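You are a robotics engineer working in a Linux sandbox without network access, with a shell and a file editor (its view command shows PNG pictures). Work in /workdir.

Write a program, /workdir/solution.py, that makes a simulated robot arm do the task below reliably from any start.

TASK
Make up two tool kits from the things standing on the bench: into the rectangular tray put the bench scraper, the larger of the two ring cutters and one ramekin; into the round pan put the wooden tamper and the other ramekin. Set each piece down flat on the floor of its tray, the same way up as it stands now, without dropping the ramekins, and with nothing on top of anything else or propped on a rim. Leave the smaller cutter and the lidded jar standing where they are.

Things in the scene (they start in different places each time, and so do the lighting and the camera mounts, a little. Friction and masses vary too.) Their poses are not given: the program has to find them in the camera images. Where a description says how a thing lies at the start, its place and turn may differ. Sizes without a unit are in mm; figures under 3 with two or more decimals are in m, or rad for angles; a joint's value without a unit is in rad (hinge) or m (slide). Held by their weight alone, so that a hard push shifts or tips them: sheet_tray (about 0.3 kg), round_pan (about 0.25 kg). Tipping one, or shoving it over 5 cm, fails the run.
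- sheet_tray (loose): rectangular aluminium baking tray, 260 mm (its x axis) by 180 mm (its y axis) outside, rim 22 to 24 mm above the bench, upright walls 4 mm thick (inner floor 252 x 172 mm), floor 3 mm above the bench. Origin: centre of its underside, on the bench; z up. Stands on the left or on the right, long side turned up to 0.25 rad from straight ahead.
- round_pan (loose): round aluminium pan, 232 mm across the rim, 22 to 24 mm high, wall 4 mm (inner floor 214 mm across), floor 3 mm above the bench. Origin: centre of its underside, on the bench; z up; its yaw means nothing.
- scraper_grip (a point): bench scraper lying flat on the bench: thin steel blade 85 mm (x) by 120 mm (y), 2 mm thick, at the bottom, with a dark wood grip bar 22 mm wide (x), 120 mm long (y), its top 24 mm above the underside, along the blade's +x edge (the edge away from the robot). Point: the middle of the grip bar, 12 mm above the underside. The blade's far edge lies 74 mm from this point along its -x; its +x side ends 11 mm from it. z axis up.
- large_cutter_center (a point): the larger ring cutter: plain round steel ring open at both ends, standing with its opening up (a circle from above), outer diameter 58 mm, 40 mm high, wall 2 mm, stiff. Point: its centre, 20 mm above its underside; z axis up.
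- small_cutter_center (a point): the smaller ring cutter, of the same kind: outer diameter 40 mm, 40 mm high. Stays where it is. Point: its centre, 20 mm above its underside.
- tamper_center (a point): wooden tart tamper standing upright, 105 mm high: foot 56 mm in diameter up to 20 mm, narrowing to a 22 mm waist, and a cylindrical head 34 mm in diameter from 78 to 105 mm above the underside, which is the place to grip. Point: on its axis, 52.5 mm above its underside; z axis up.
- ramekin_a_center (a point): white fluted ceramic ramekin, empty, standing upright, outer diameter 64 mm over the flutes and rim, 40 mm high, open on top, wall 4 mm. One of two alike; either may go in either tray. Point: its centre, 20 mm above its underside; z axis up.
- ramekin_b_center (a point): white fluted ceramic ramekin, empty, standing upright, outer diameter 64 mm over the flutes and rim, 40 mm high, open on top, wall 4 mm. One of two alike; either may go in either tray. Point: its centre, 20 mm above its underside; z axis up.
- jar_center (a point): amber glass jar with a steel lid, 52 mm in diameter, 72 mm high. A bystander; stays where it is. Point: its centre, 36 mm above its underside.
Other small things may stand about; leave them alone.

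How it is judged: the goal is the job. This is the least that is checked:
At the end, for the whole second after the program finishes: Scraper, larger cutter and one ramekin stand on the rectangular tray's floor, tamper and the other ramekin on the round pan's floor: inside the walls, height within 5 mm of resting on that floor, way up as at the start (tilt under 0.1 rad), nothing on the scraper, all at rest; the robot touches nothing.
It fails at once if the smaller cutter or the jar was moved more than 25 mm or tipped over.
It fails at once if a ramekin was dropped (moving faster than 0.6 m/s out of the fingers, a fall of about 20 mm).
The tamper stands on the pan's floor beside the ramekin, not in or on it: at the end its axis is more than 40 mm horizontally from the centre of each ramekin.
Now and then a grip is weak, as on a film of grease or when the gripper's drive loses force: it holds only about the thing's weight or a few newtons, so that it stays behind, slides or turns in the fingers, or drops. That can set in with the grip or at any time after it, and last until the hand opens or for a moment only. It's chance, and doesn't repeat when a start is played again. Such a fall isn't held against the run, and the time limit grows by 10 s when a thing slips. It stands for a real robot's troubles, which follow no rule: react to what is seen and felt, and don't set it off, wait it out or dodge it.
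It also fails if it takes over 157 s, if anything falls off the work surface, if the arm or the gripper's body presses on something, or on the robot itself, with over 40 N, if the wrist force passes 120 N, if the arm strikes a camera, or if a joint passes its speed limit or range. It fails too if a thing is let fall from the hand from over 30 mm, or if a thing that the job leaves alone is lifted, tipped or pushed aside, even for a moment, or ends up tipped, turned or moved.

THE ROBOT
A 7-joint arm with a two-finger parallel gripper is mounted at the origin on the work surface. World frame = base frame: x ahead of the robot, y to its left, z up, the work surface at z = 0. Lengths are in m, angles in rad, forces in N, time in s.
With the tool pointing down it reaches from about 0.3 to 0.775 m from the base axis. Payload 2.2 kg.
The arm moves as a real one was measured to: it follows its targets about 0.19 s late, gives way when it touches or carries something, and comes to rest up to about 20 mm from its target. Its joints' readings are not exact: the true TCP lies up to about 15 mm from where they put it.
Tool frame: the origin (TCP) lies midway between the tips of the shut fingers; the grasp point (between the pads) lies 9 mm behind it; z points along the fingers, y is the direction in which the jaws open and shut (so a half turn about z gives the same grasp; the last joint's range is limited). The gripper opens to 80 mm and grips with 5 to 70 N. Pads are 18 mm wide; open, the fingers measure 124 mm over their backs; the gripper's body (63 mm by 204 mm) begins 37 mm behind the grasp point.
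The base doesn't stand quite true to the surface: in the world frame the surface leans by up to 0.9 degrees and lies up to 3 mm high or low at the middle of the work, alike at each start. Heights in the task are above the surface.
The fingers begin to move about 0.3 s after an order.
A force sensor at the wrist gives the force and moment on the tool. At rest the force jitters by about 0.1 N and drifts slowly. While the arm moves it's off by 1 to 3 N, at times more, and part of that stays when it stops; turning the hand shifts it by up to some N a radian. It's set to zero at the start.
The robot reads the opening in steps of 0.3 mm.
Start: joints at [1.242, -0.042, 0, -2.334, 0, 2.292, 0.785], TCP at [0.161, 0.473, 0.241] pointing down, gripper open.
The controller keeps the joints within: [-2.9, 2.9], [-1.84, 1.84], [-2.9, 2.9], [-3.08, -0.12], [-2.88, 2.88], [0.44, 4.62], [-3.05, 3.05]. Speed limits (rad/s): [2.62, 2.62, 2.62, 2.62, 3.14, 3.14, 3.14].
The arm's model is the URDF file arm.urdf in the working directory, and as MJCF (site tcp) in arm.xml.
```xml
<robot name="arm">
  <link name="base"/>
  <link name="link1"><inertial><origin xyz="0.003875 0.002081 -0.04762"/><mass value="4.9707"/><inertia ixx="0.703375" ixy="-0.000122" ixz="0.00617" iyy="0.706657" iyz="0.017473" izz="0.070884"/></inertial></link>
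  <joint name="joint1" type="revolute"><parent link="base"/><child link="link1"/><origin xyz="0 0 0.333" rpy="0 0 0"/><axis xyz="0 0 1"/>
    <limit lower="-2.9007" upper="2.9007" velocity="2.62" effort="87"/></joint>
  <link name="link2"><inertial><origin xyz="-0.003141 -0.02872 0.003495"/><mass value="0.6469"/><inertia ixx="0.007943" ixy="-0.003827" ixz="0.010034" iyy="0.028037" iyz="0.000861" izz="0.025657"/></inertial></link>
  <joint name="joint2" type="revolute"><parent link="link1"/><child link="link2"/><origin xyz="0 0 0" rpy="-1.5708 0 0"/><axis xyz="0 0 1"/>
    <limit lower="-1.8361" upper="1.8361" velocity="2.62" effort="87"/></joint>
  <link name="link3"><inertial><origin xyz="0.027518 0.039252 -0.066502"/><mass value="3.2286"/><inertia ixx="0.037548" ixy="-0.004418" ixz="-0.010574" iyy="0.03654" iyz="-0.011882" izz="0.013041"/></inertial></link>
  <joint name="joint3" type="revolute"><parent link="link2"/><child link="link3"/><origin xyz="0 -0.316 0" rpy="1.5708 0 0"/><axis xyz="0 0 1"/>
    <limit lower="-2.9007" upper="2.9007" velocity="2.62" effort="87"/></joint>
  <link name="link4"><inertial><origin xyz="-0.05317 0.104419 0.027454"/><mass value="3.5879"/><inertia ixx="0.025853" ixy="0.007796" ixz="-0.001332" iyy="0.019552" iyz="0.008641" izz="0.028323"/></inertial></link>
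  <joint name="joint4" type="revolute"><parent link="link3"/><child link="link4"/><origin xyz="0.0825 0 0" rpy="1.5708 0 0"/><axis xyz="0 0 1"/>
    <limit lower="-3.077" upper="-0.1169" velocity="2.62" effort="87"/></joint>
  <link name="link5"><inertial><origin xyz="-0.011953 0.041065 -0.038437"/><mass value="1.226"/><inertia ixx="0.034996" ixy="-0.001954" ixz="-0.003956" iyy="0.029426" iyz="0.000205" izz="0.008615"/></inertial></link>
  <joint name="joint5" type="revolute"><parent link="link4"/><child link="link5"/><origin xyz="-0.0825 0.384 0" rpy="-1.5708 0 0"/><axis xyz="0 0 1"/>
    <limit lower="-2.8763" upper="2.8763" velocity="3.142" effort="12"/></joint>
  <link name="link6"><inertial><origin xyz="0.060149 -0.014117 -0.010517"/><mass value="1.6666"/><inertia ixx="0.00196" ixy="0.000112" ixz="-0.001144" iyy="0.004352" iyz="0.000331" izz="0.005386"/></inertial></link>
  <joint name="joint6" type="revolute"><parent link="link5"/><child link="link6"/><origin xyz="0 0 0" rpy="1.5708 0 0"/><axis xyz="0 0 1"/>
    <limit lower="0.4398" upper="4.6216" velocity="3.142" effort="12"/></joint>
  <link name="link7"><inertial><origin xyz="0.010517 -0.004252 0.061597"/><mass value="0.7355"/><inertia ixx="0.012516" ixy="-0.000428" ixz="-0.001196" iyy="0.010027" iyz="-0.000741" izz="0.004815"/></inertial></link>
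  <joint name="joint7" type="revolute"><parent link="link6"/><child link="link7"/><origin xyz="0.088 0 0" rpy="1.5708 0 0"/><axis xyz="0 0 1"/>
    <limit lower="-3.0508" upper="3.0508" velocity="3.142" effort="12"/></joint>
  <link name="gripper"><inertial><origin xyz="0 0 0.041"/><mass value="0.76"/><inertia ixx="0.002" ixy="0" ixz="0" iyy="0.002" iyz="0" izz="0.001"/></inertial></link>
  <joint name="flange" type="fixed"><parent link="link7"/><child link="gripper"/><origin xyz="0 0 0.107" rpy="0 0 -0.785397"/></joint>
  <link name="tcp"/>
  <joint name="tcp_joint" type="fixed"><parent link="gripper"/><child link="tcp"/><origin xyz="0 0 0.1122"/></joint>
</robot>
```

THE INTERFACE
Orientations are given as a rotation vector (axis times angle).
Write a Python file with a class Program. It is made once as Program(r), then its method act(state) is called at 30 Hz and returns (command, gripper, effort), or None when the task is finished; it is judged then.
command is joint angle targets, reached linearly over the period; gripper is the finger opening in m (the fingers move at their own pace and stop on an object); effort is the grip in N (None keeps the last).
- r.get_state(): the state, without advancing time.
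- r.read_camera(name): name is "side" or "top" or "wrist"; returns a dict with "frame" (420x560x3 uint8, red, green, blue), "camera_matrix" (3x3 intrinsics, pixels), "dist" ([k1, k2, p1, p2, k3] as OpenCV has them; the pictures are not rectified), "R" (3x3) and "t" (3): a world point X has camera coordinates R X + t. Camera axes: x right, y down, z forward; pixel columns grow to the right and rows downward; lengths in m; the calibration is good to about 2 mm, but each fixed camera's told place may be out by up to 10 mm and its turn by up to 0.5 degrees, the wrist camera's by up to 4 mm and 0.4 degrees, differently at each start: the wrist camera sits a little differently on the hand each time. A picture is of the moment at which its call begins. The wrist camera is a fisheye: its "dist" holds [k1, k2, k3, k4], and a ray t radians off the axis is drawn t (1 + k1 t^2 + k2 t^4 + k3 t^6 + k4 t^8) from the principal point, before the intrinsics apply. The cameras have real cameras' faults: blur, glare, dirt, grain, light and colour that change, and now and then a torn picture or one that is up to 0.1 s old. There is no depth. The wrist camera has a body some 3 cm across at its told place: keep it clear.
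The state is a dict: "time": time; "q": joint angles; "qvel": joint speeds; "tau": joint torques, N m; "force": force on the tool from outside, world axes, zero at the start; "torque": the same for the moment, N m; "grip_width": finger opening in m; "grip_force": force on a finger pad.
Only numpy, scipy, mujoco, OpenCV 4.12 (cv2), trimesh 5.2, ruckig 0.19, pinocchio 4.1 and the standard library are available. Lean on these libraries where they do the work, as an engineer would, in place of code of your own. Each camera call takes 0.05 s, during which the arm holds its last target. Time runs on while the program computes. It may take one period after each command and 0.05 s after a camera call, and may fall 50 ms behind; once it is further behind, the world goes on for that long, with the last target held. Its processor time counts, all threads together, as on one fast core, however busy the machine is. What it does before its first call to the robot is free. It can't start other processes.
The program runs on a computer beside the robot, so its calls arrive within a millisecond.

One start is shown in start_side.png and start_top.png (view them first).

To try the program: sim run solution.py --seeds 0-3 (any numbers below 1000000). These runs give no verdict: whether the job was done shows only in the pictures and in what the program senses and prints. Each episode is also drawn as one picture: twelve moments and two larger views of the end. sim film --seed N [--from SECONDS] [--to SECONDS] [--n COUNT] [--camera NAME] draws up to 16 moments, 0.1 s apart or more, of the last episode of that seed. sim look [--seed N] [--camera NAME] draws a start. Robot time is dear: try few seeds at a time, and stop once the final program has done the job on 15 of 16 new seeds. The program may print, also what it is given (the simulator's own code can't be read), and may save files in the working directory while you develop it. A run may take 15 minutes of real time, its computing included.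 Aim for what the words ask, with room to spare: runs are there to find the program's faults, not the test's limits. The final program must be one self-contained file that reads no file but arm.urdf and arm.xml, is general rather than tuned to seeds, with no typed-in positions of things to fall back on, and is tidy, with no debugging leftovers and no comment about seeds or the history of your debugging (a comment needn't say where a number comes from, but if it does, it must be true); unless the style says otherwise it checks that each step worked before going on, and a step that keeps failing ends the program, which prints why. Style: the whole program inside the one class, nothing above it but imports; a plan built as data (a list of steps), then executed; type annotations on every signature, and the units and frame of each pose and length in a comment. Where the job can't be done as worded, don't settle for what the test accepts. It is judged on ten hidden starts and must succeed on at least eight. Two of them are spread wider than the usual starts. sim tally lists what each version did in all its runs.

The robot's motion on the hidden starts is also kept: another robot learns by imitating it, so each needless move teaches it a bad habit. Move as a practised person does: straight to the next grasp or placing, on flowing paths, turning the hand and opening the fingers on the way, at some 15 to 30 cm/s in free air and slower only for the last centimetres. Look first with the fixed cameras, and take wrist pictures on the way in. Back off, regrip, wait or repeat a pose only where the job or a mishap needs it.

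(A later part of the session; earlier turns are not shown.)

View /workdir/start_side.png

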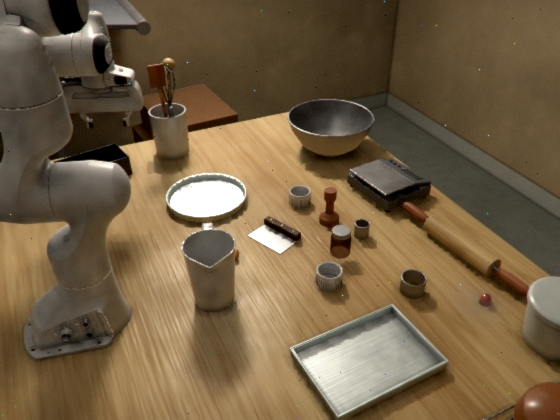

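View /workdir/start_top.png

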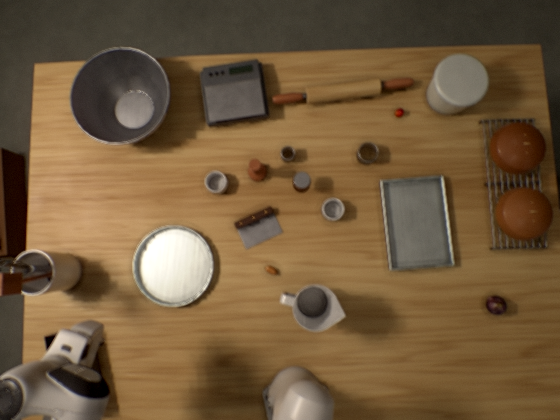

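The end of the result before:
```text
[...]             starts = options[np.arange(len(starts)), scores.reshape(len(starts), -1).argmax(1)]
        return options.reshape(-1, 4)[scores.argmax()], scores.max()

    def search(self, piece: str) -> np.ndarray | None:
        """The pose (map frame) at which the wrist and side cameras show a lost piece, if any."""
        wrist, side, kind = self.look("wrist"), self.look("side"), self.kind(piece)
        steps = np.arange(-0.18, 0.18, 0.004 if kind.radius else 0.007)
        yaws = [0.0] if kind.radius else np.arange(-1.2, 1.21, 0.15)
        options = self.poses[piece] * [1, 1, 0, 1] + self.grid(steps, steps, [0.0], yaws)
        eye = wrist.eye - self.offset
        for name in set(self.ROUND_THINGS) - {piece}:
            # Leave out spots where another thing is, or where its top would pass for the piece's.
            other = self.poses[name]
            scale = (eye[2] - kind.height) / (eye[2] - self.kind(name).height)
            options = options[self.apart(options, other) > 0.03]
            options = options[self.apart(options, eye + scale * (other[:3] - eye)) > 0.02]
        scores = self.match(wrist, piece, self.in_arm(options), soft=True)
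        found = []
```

```bash
cd /workdir && sim film --seed 315 --from 21.3 --to 23.0 --n 16 --camera wrist;  sim film --seed 315 --from 21.6 --to 22.8 --n 4 --camera top; sim film --seed 315 --from 21.6 --to 22.8 --n 4; cat dev/mk.py; sim tally --help
```

```text
picture: /workdir/pics/part_3_315.png
picture: /workdir/pics/part_4_315.png
picture: /workdir/pics/part_5_315.png
s=open('/workdir/solution.py').read().replace('class Program:','class Base:')
s+='''

import pickle,hashlib,time
class Spy:
    def __init__(s,r,o): s.r=r;s.o=o
    def get_state(s): return s.r.get_state()
    def read_camera(s,n):
        st=s.r.get_state();c=s.r.read_camera(n)
        if s.o.f is None:
            h=hashlib.md5(c['t'].tobytes()).hexdigest()[:6];print('HASH',h);s.o.f=open(f'data/run_{h}.pkl','wb')
        s.o.put('pic',n,st,c);return c
class Program(Base):
    def __init__(s,r):
        s.f=None;super().__init__(Spy(r,s))
    def put(s,*a): pickle.dump(a,s.f);s.f.flush()
    def act(s,st):
        c=super().act(st);s.put('tick',st,s.reference.copy(),s.target.copy(),s.hand_pose(),c,s.held);return c
    def locate(s,v,n,g,reach,dp):
        r=super().locate(v,n,g,reach,dp);s.put('fix',n,g,reach,r,s.held,s.clock);return r
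    def make_plan(s):
        p=super().make_plan();s.put('plan',dict(s.poses),[vars(x) for x in p],s.clutter);return p
    def pick(s,step):
        yield from super().pick(step);print('%.1f picked %s w=%.1f off'%(s.clock,step.piece,s.state['grip_width']*1000),(s.offset*1000).round(0),'err',((s.hand_pose()-s.target)*1000).round(0))
    def set_down(s,goal):
        yield from super().set_down(goal);print('%.1f down eff %d F %.1f w=%.1f off'%(s.clock,s.effort,s.state['force'][2],s.state['grip_width']*1000),(s.offset*1000).round(0),'err',((s.hand_pose()-goal)*1000).round(0))
    def place(s,step):
        yield from super().place(step);print('      seen-slot',((s.poses[step.piece]-step.rest)*1000).round(0))
'''
open('/workdir/dev/logged.py','w').write(s)
usage: sim tally [-h] [program]

positional arguments:
  program

options:
  -h, --help  show this help message and exit
```

View /workdir/pics/part_3_315.png

View /workdir/pics/part_4_315.png

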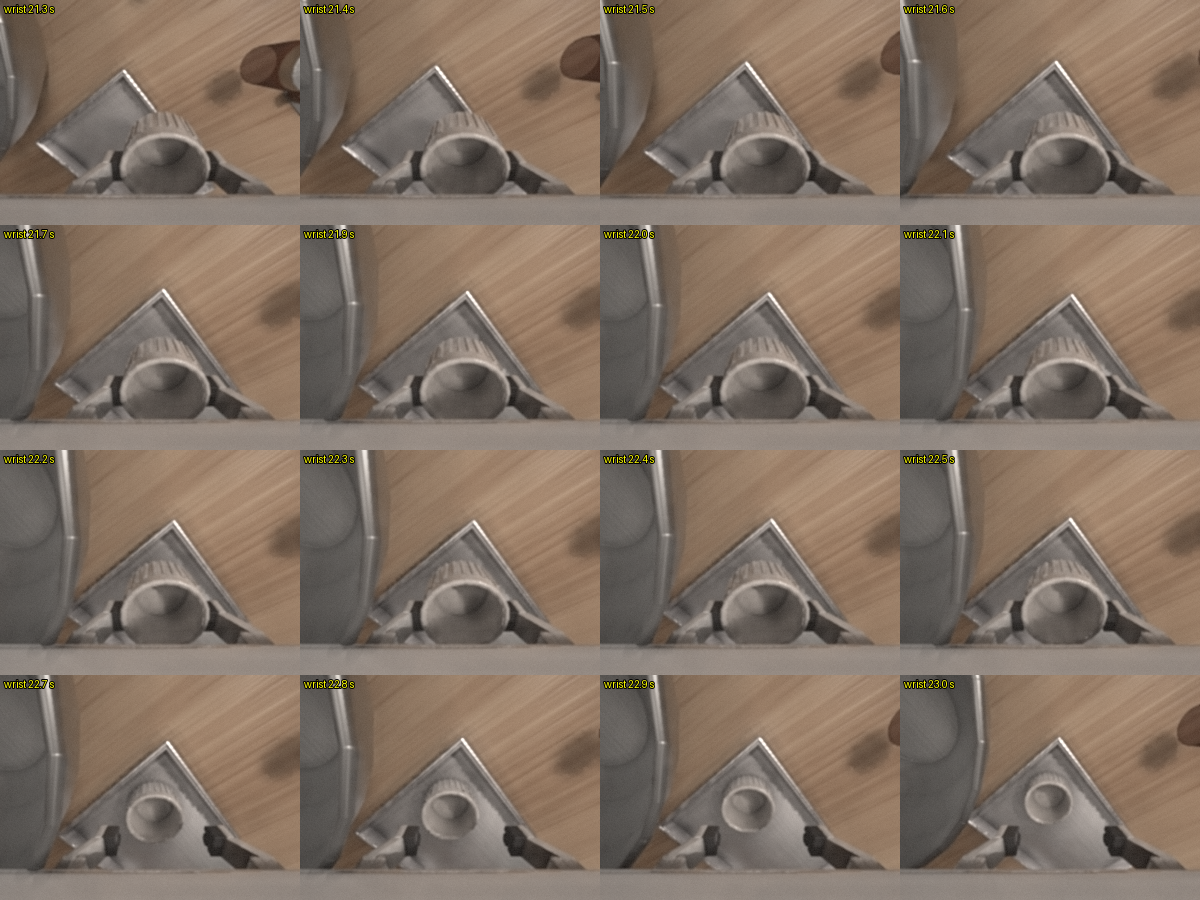

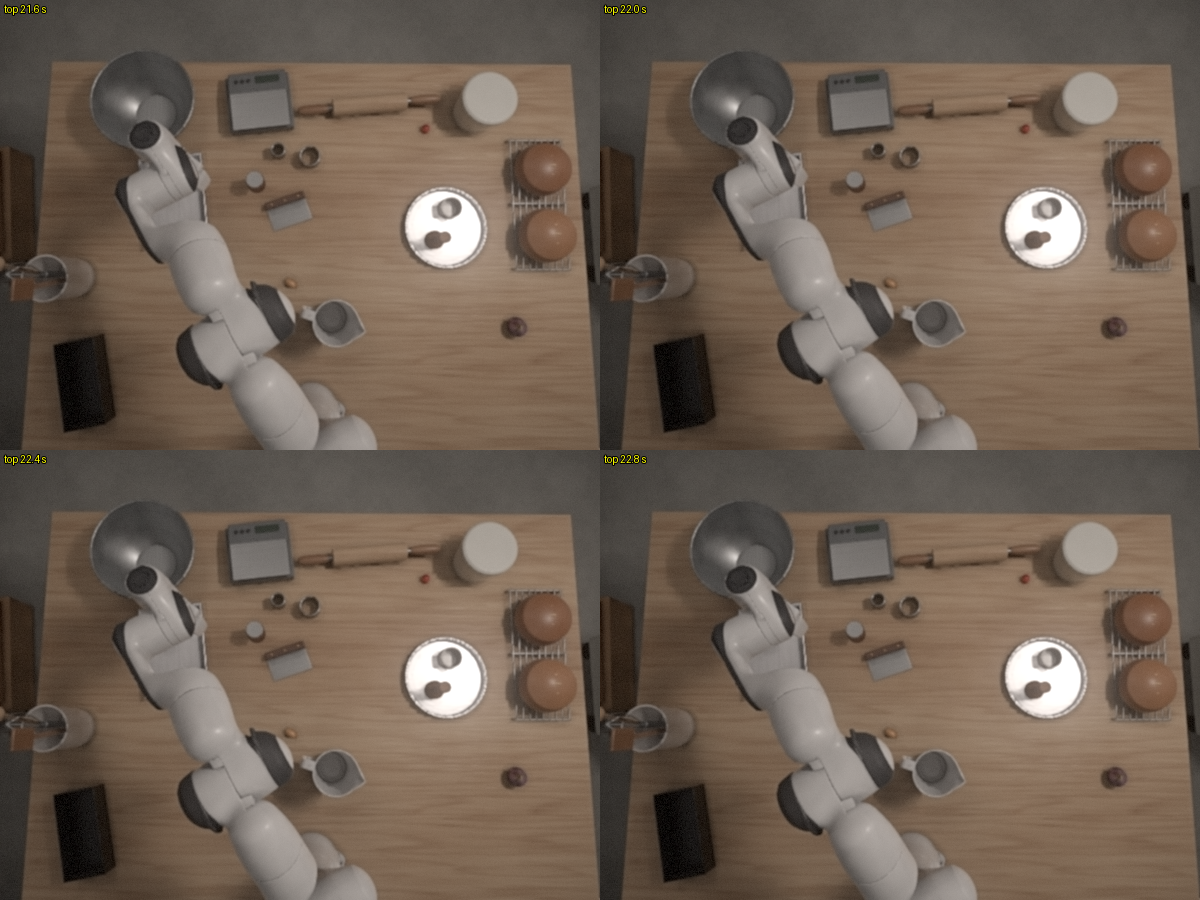

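```bash
cd /workdir && cat dev/cap.py dev/off.py dev/syn.py dev/ed.py
```

```text
import pickle, hashlib
class Program:
    def __init__(self, r):
        self.r=r
    def act(self, s):
        d={'state':s}
        for n in ['top','side','wrist']: d[n]=[]
        for k in range(3):
            for n in ['top','side']:
                d[n].append(self.r.read_camera(n))
        d['wrist'].append(self.r.read_camera('wrist'))
        h=hashlib.md5(d['top'][0]['t'].tobytes()).hexdigest()[:6]
        pickle.dump(d,open(f'data/cap_{h}.pkl','wb'))
        print('HASH',h)
        return None
import sys,os,time;sys.path.insert(0,'/workdir');os.chdir('/workdir')
from u import *
from solution import Program
np.set_printoptions(precision=3,suppress=True,linewidth=200)
class Fake:
    def __init__(s,d): s.d=d;s.k={}
    def get_state(s): return s.d['state']
    def read_camera(s,n): s.k[n]=s.k.get(n,-1)+1;return s.d[n][s.k[n]%len(s.d[n])]
def draw(p,plan):
    im=np.full((450,640,3),255,'u1');P=lambda x:(int(320-x[1]*500),int(500-x[0]*550*500/550))
    for c in p.columns(p.poses): cv2.circle(im,P(c),int(c[2]*500),(int(255-c[3]*1400),)*2+(200,),-1)
    for s in plan[:-1]:
        pts=s.hand[:3]+p.hand_points(p.kind(s.piece).opening)@p.orientation(s.hand).T
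        col=tuple(int(x) for x in np.random.RandomState(len(s.piece)+ord(s.piece[-1])).randint(0,220,3))
        for x in pts: cv2.circle(im,P(x),1,col,-1)
        cv2.polylines(im,[np.array([P(x) for x in p.footprint(s.piece,s.rest)])],True,col)
    return im
if __name__=='__main__':
  old=pickle.load(open('data/poses.pkl','rb'));ims=[]
  for i in range(16):
    p=Program(Fake(load(i)));t=time.process_time();p.survey();t1=time.process_time()
    dev=max(min(p.apart(v,o) for k,o in old[i].items() if k.rstrip('2').replace('_',' ')==p.kind_name(n)) for n,v in p.poses.items())
    p.survey=lambda:None
    rooms=[];f=p.plan_transfer
    def g(*a): r=f(*a);rooms.append((a[0][:3],round(float(r[0])*1000)));return r
    p.plan_transfer=g;next(p.script);t2=time.process_time()
    print(i,'%.2f %.2f dev %.3f'%(t1-t,t2-t1,dev),rooms,len(p.clutter));ims.append(draw(p,p.make_plan()))
  cv2.imwrite('pics/a.png',np.vstack([np.hstack(ims[3*j:3*j+3]) for j in range(4)]))
from off import *
rs=np.random.RandomState(0);p=Program(Fake(load(0)));res=[];ims=[];home=p.reference.copy()
for n in range(500):
    sg=rs.choice([-1,1]);P={}
    P['tray']=np.array([rs.uniform(.32,.61),sg*rs.uniform(.24,.46),0,rs.uniform(-.3,.3)]);P['pan']=np.array([rs.uniform(.32,.58),-sg*rs.uniform(.24,.46),0,0])
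    for k in ['scraper',*p.ROUND_THINGS]:
        while True:
            x=np.array([rs.uniform(.41,.62),rs.uniform(-.2,.2),0,rs.uniform(-.65,.65)]) if k=='scraper' else np.array([rs.uniform(.45,.74),rs.uniform(-.26,.26),0,0])
            e=p.footprint(k,x)
            if all(p.distance(o,v,e).min()>(.008 if o=='scraper' else .02) for o,v in P.items()): break
        P[k]=x
    p.poses=P;p.survey=lambda:None;p.reference=home.copy();rooms={};f=Program.plan_transfer
    def g(*a): r=f(p,*a);rooms[a[0]]=r[0];return r
    p.plan_transfer=g
    try:
        next(p.run());plan=p.make_plan()
    except p.Failure as e: print(n,e,rooms);continue
    S=p.slots;gap=min(p.distance(a,S[a],p.footprint(b,S[b])).min() for a in S for b in S if a!=b)
    sc=[s for s in plan if s.piece=='scraper'][0]
    res.append([min(rooms.values())*1e3,gap*1e3,max(np.hypot(*s.hand[:2]) for s in plan if s.action=='place'),min(np.hypot(*s.hand[:2]) for s in plan),abs(sc.hand[4]),p.apart(sc.hand,sc.rest)*1e3,plan[0].piece=='tamper'])
    if res[-1][0]<2: print(n,{k:round(float(v)*1e3) for k,v in rooms.items()});ims.append(draw(p,plan))
print(np.percentile(res,[0,1,5,25,50,75,90,95,99,100],axis=0))
s=open('/workdir/solution.py').read()
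def R(a,b):
    global s
    if s.count(a)!=1: print('!!!! NOT APPLIED',s.count(a),a[:90]);return
    s=s.replace(a,b)
def B(a,b,new):
    global s
    i=s.index(a);j=s.index(b,i);s=s[:i]+new+s[j:]
def W(): open('/workdir/solution.py','w').write(s)
```

```bash
cd /workdir && cp solution.py dev/v15.py && sim run dev/cap.py --seeds 315 > log; cat log; h=$(awk '/HASH/{print $2}' log); mv data/cap_$h.pkl data/s315.pkl
cat > dev/cl.py <<'E'
from off import *
ims=[]
for i in map(int,sys.argv[1:]):
    d=load(i);p=Program(Fake(d));next(p.script);plan=p.make_plan()
    print(i,'tray',p.poses['tray'],'pan',p.poses['pan'],len(p.clutter))
    row=[]
    for cam in ('top','side'):
        c=d[cam][0];im=cv2.resize(c['frame'][...,::-1],None,fx=1.5,fy=1.5)
        pr=lambda X:(cv2.projectPoints(np.float64(X),cv2.Rodrigues(c['R'])[0],c['t'],c['camera_matrix'],c['dist'])[0][:,0]*1.5).astype(int)
        for u,z in zip(pr(p.clutter[:,[0,1,3]]),p.clutter[:,3]): cv2.circle(im,tuple(u),2,(int(255-z*1400),0,int(z*1400)),-1)
        row.append(im)
    im=draw(p,plan);P=lambda x:(int(320-x[1]*500),int(500-x[0]*500))
    for c in p.clutter: cv2.putText(im,str(int(round(c[3]*50))),(P(c)[0]-3,P(c)[1]+3),0,.3,(0,0,0))
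    row.append(cv2.resize(im,(896,630)));ims.append(np.hstack(row))
cv2.imwrite('pics/a.png',np.vstack(ims))
E
cd dev; python3 cl.py 315 3
```

View /workdir/pics/a.png

```text
seed 315: ran (1.65 s)
  peaks (forces smoothed over 0.04 s; joint_speed as a share of its limit): {'wrist_N': 0.04, 'joint_speed': 0.0}
  printed:
    HASH d0c363
1 run
315 tray [0.579 0.393 0.    0.112] pan [ 0.501 -0.395  0.     0.   ] 103
3 tray [0.38  0.254 0.    0.03 ] pan [ 0.339 -0.35   0.     0.   ] 71
```

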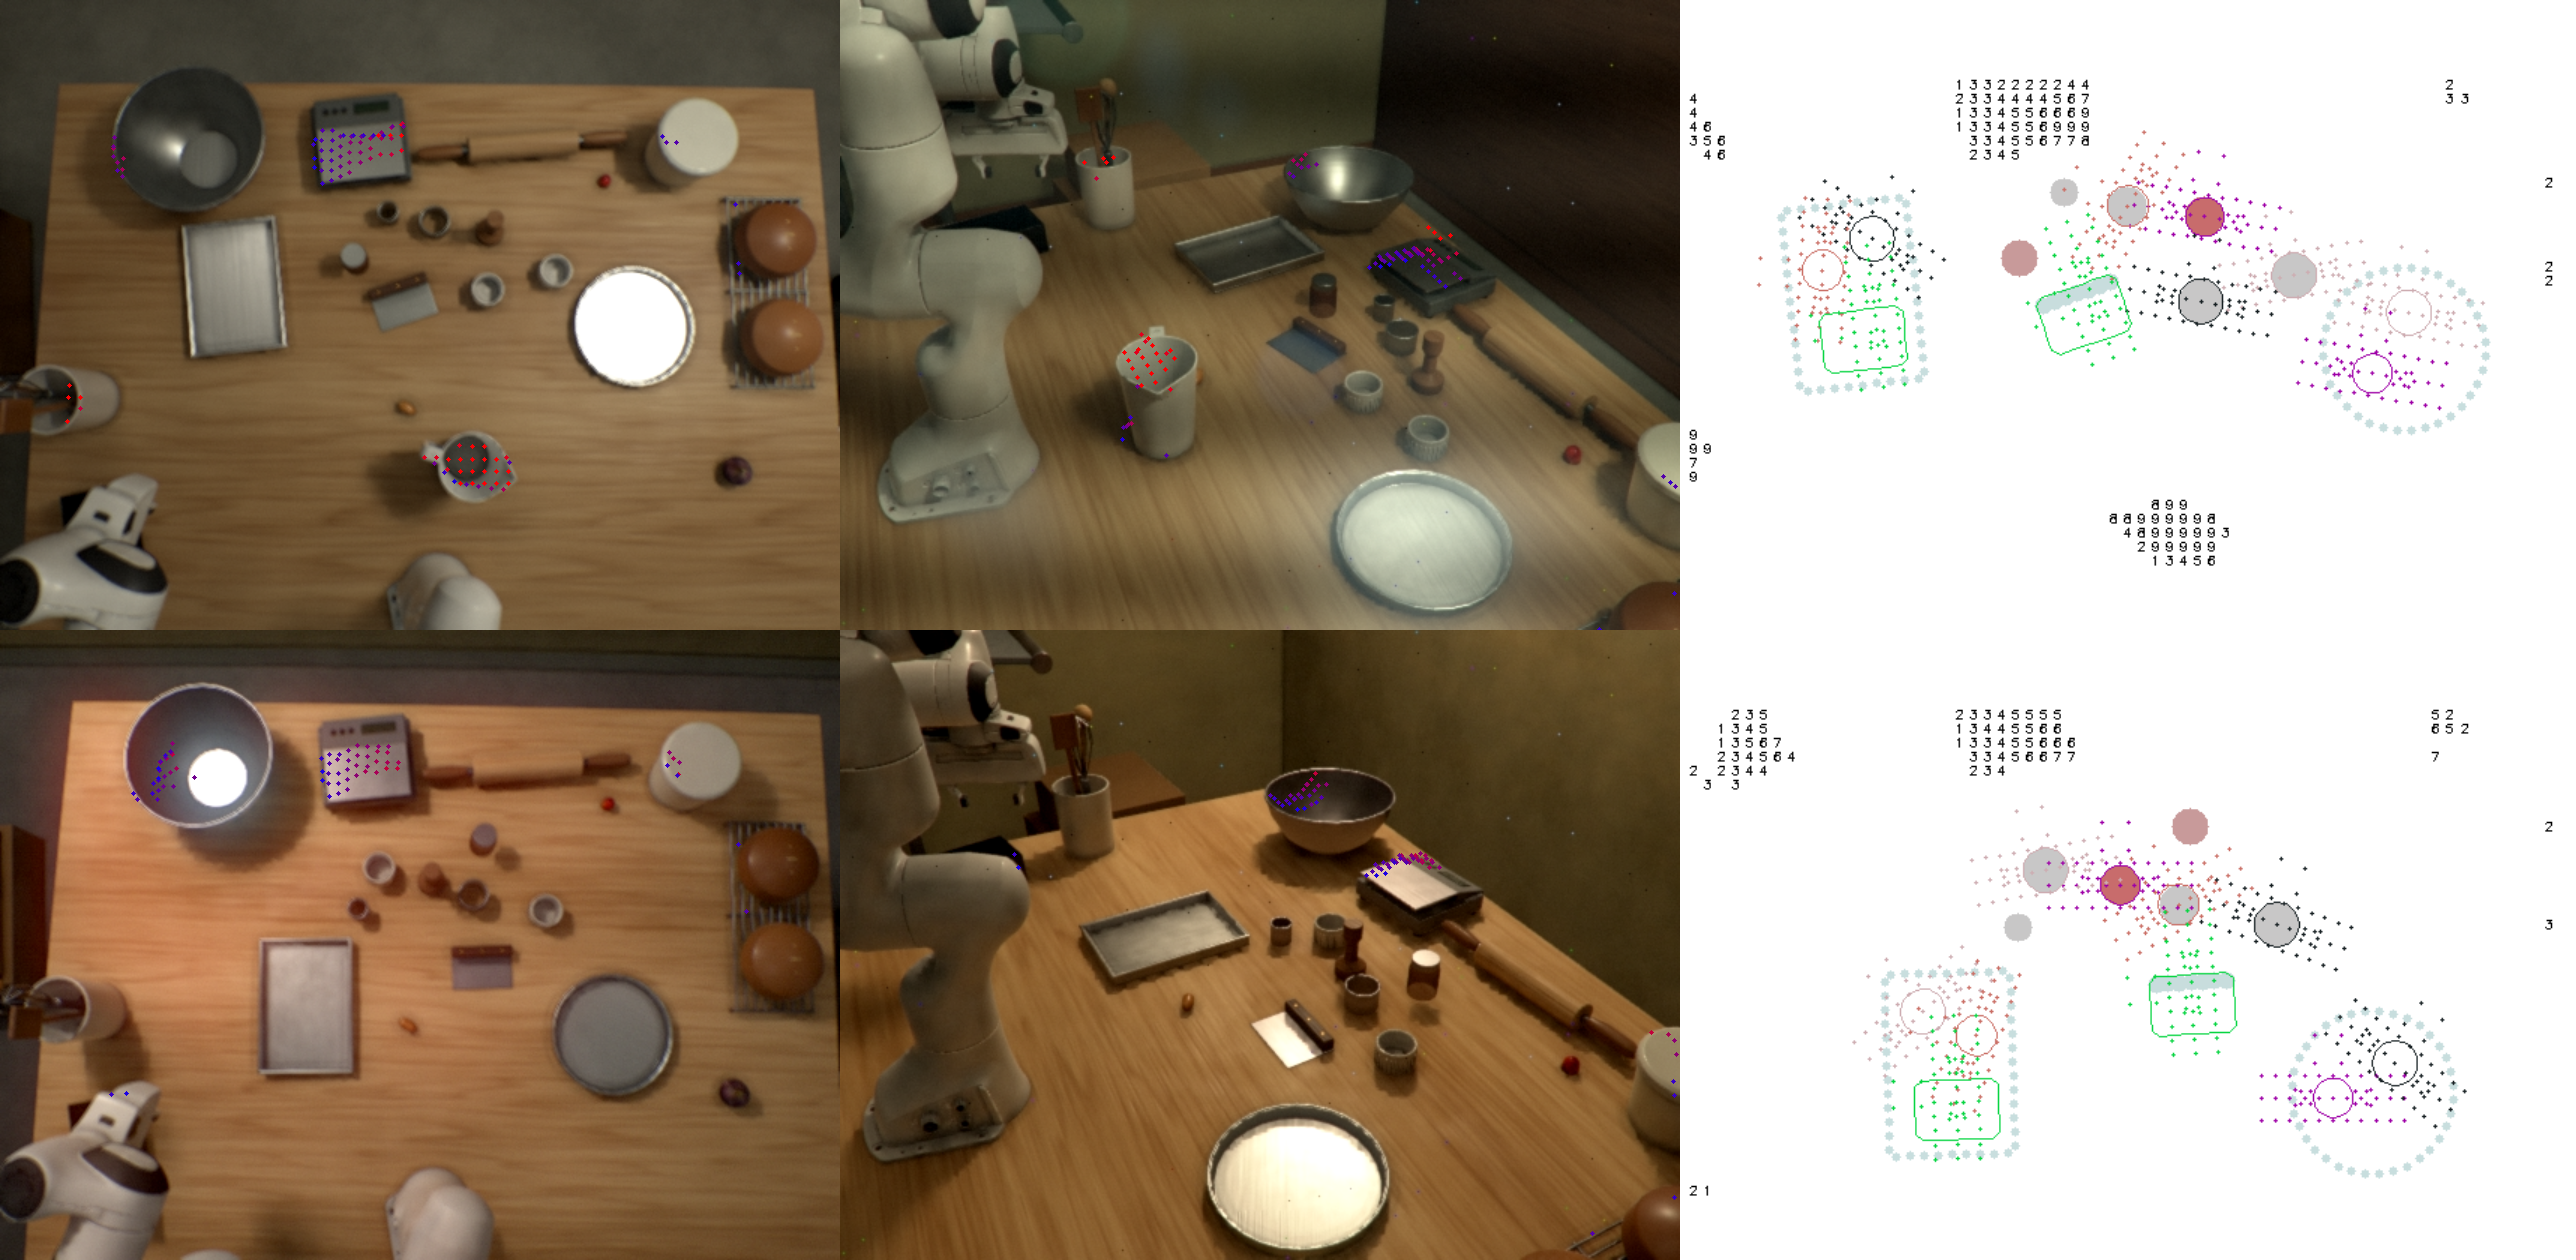

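```bash
cd /workdir/dev && cat > cl2.py <<'E'
from off import *
def pale_of(d,cam):
    fr=np.median([c['frame'] for c in d[cam]],axis=0).astype('f4')
    logs=cv2.log(cv2.GaussianBlur(fr,(5,5),.8)+12)
    ch=cv2.transform(logs,np.float32([[0.3,0.5,0.2],[-1,0,1],[2,-2,0]]))
    return ch[...,1]-.7*ch[...,2]
ims=[]
for i in list(range(16))+[115,315]:
    d=load(i);row=[]
    for cam in('top','side'):
        small=cv2.resize(pale_of(d,cam),None,fx=.25,fy=.25,interpolation=cv2.INTER_AREA)
        bench=cv2.morphologyEx(cv2.medianBlur(cv2.medianBlur(small,5),5),cv2.MORPH_OPEN,np.ones((35,35)))
        t=small-bench
        im=cv2.resize(np.clip(t*255,0,255).astype('u1'),(280,210));m=cv2.resize(t,(280,210))>.3
        im=cv2.cvtColor(im,cv2.COLOR_GRAY2BGR);im[m,0]=0;row.append(im)
    ims.append(np.hstack(row))
cv2.imwrite('pics/a.png',np.vstack([np.hstack(ims[3*j:3*j+3]) for j in range(6)]))
E
python3 cl2.py
```

View /workdir/pics/a.png

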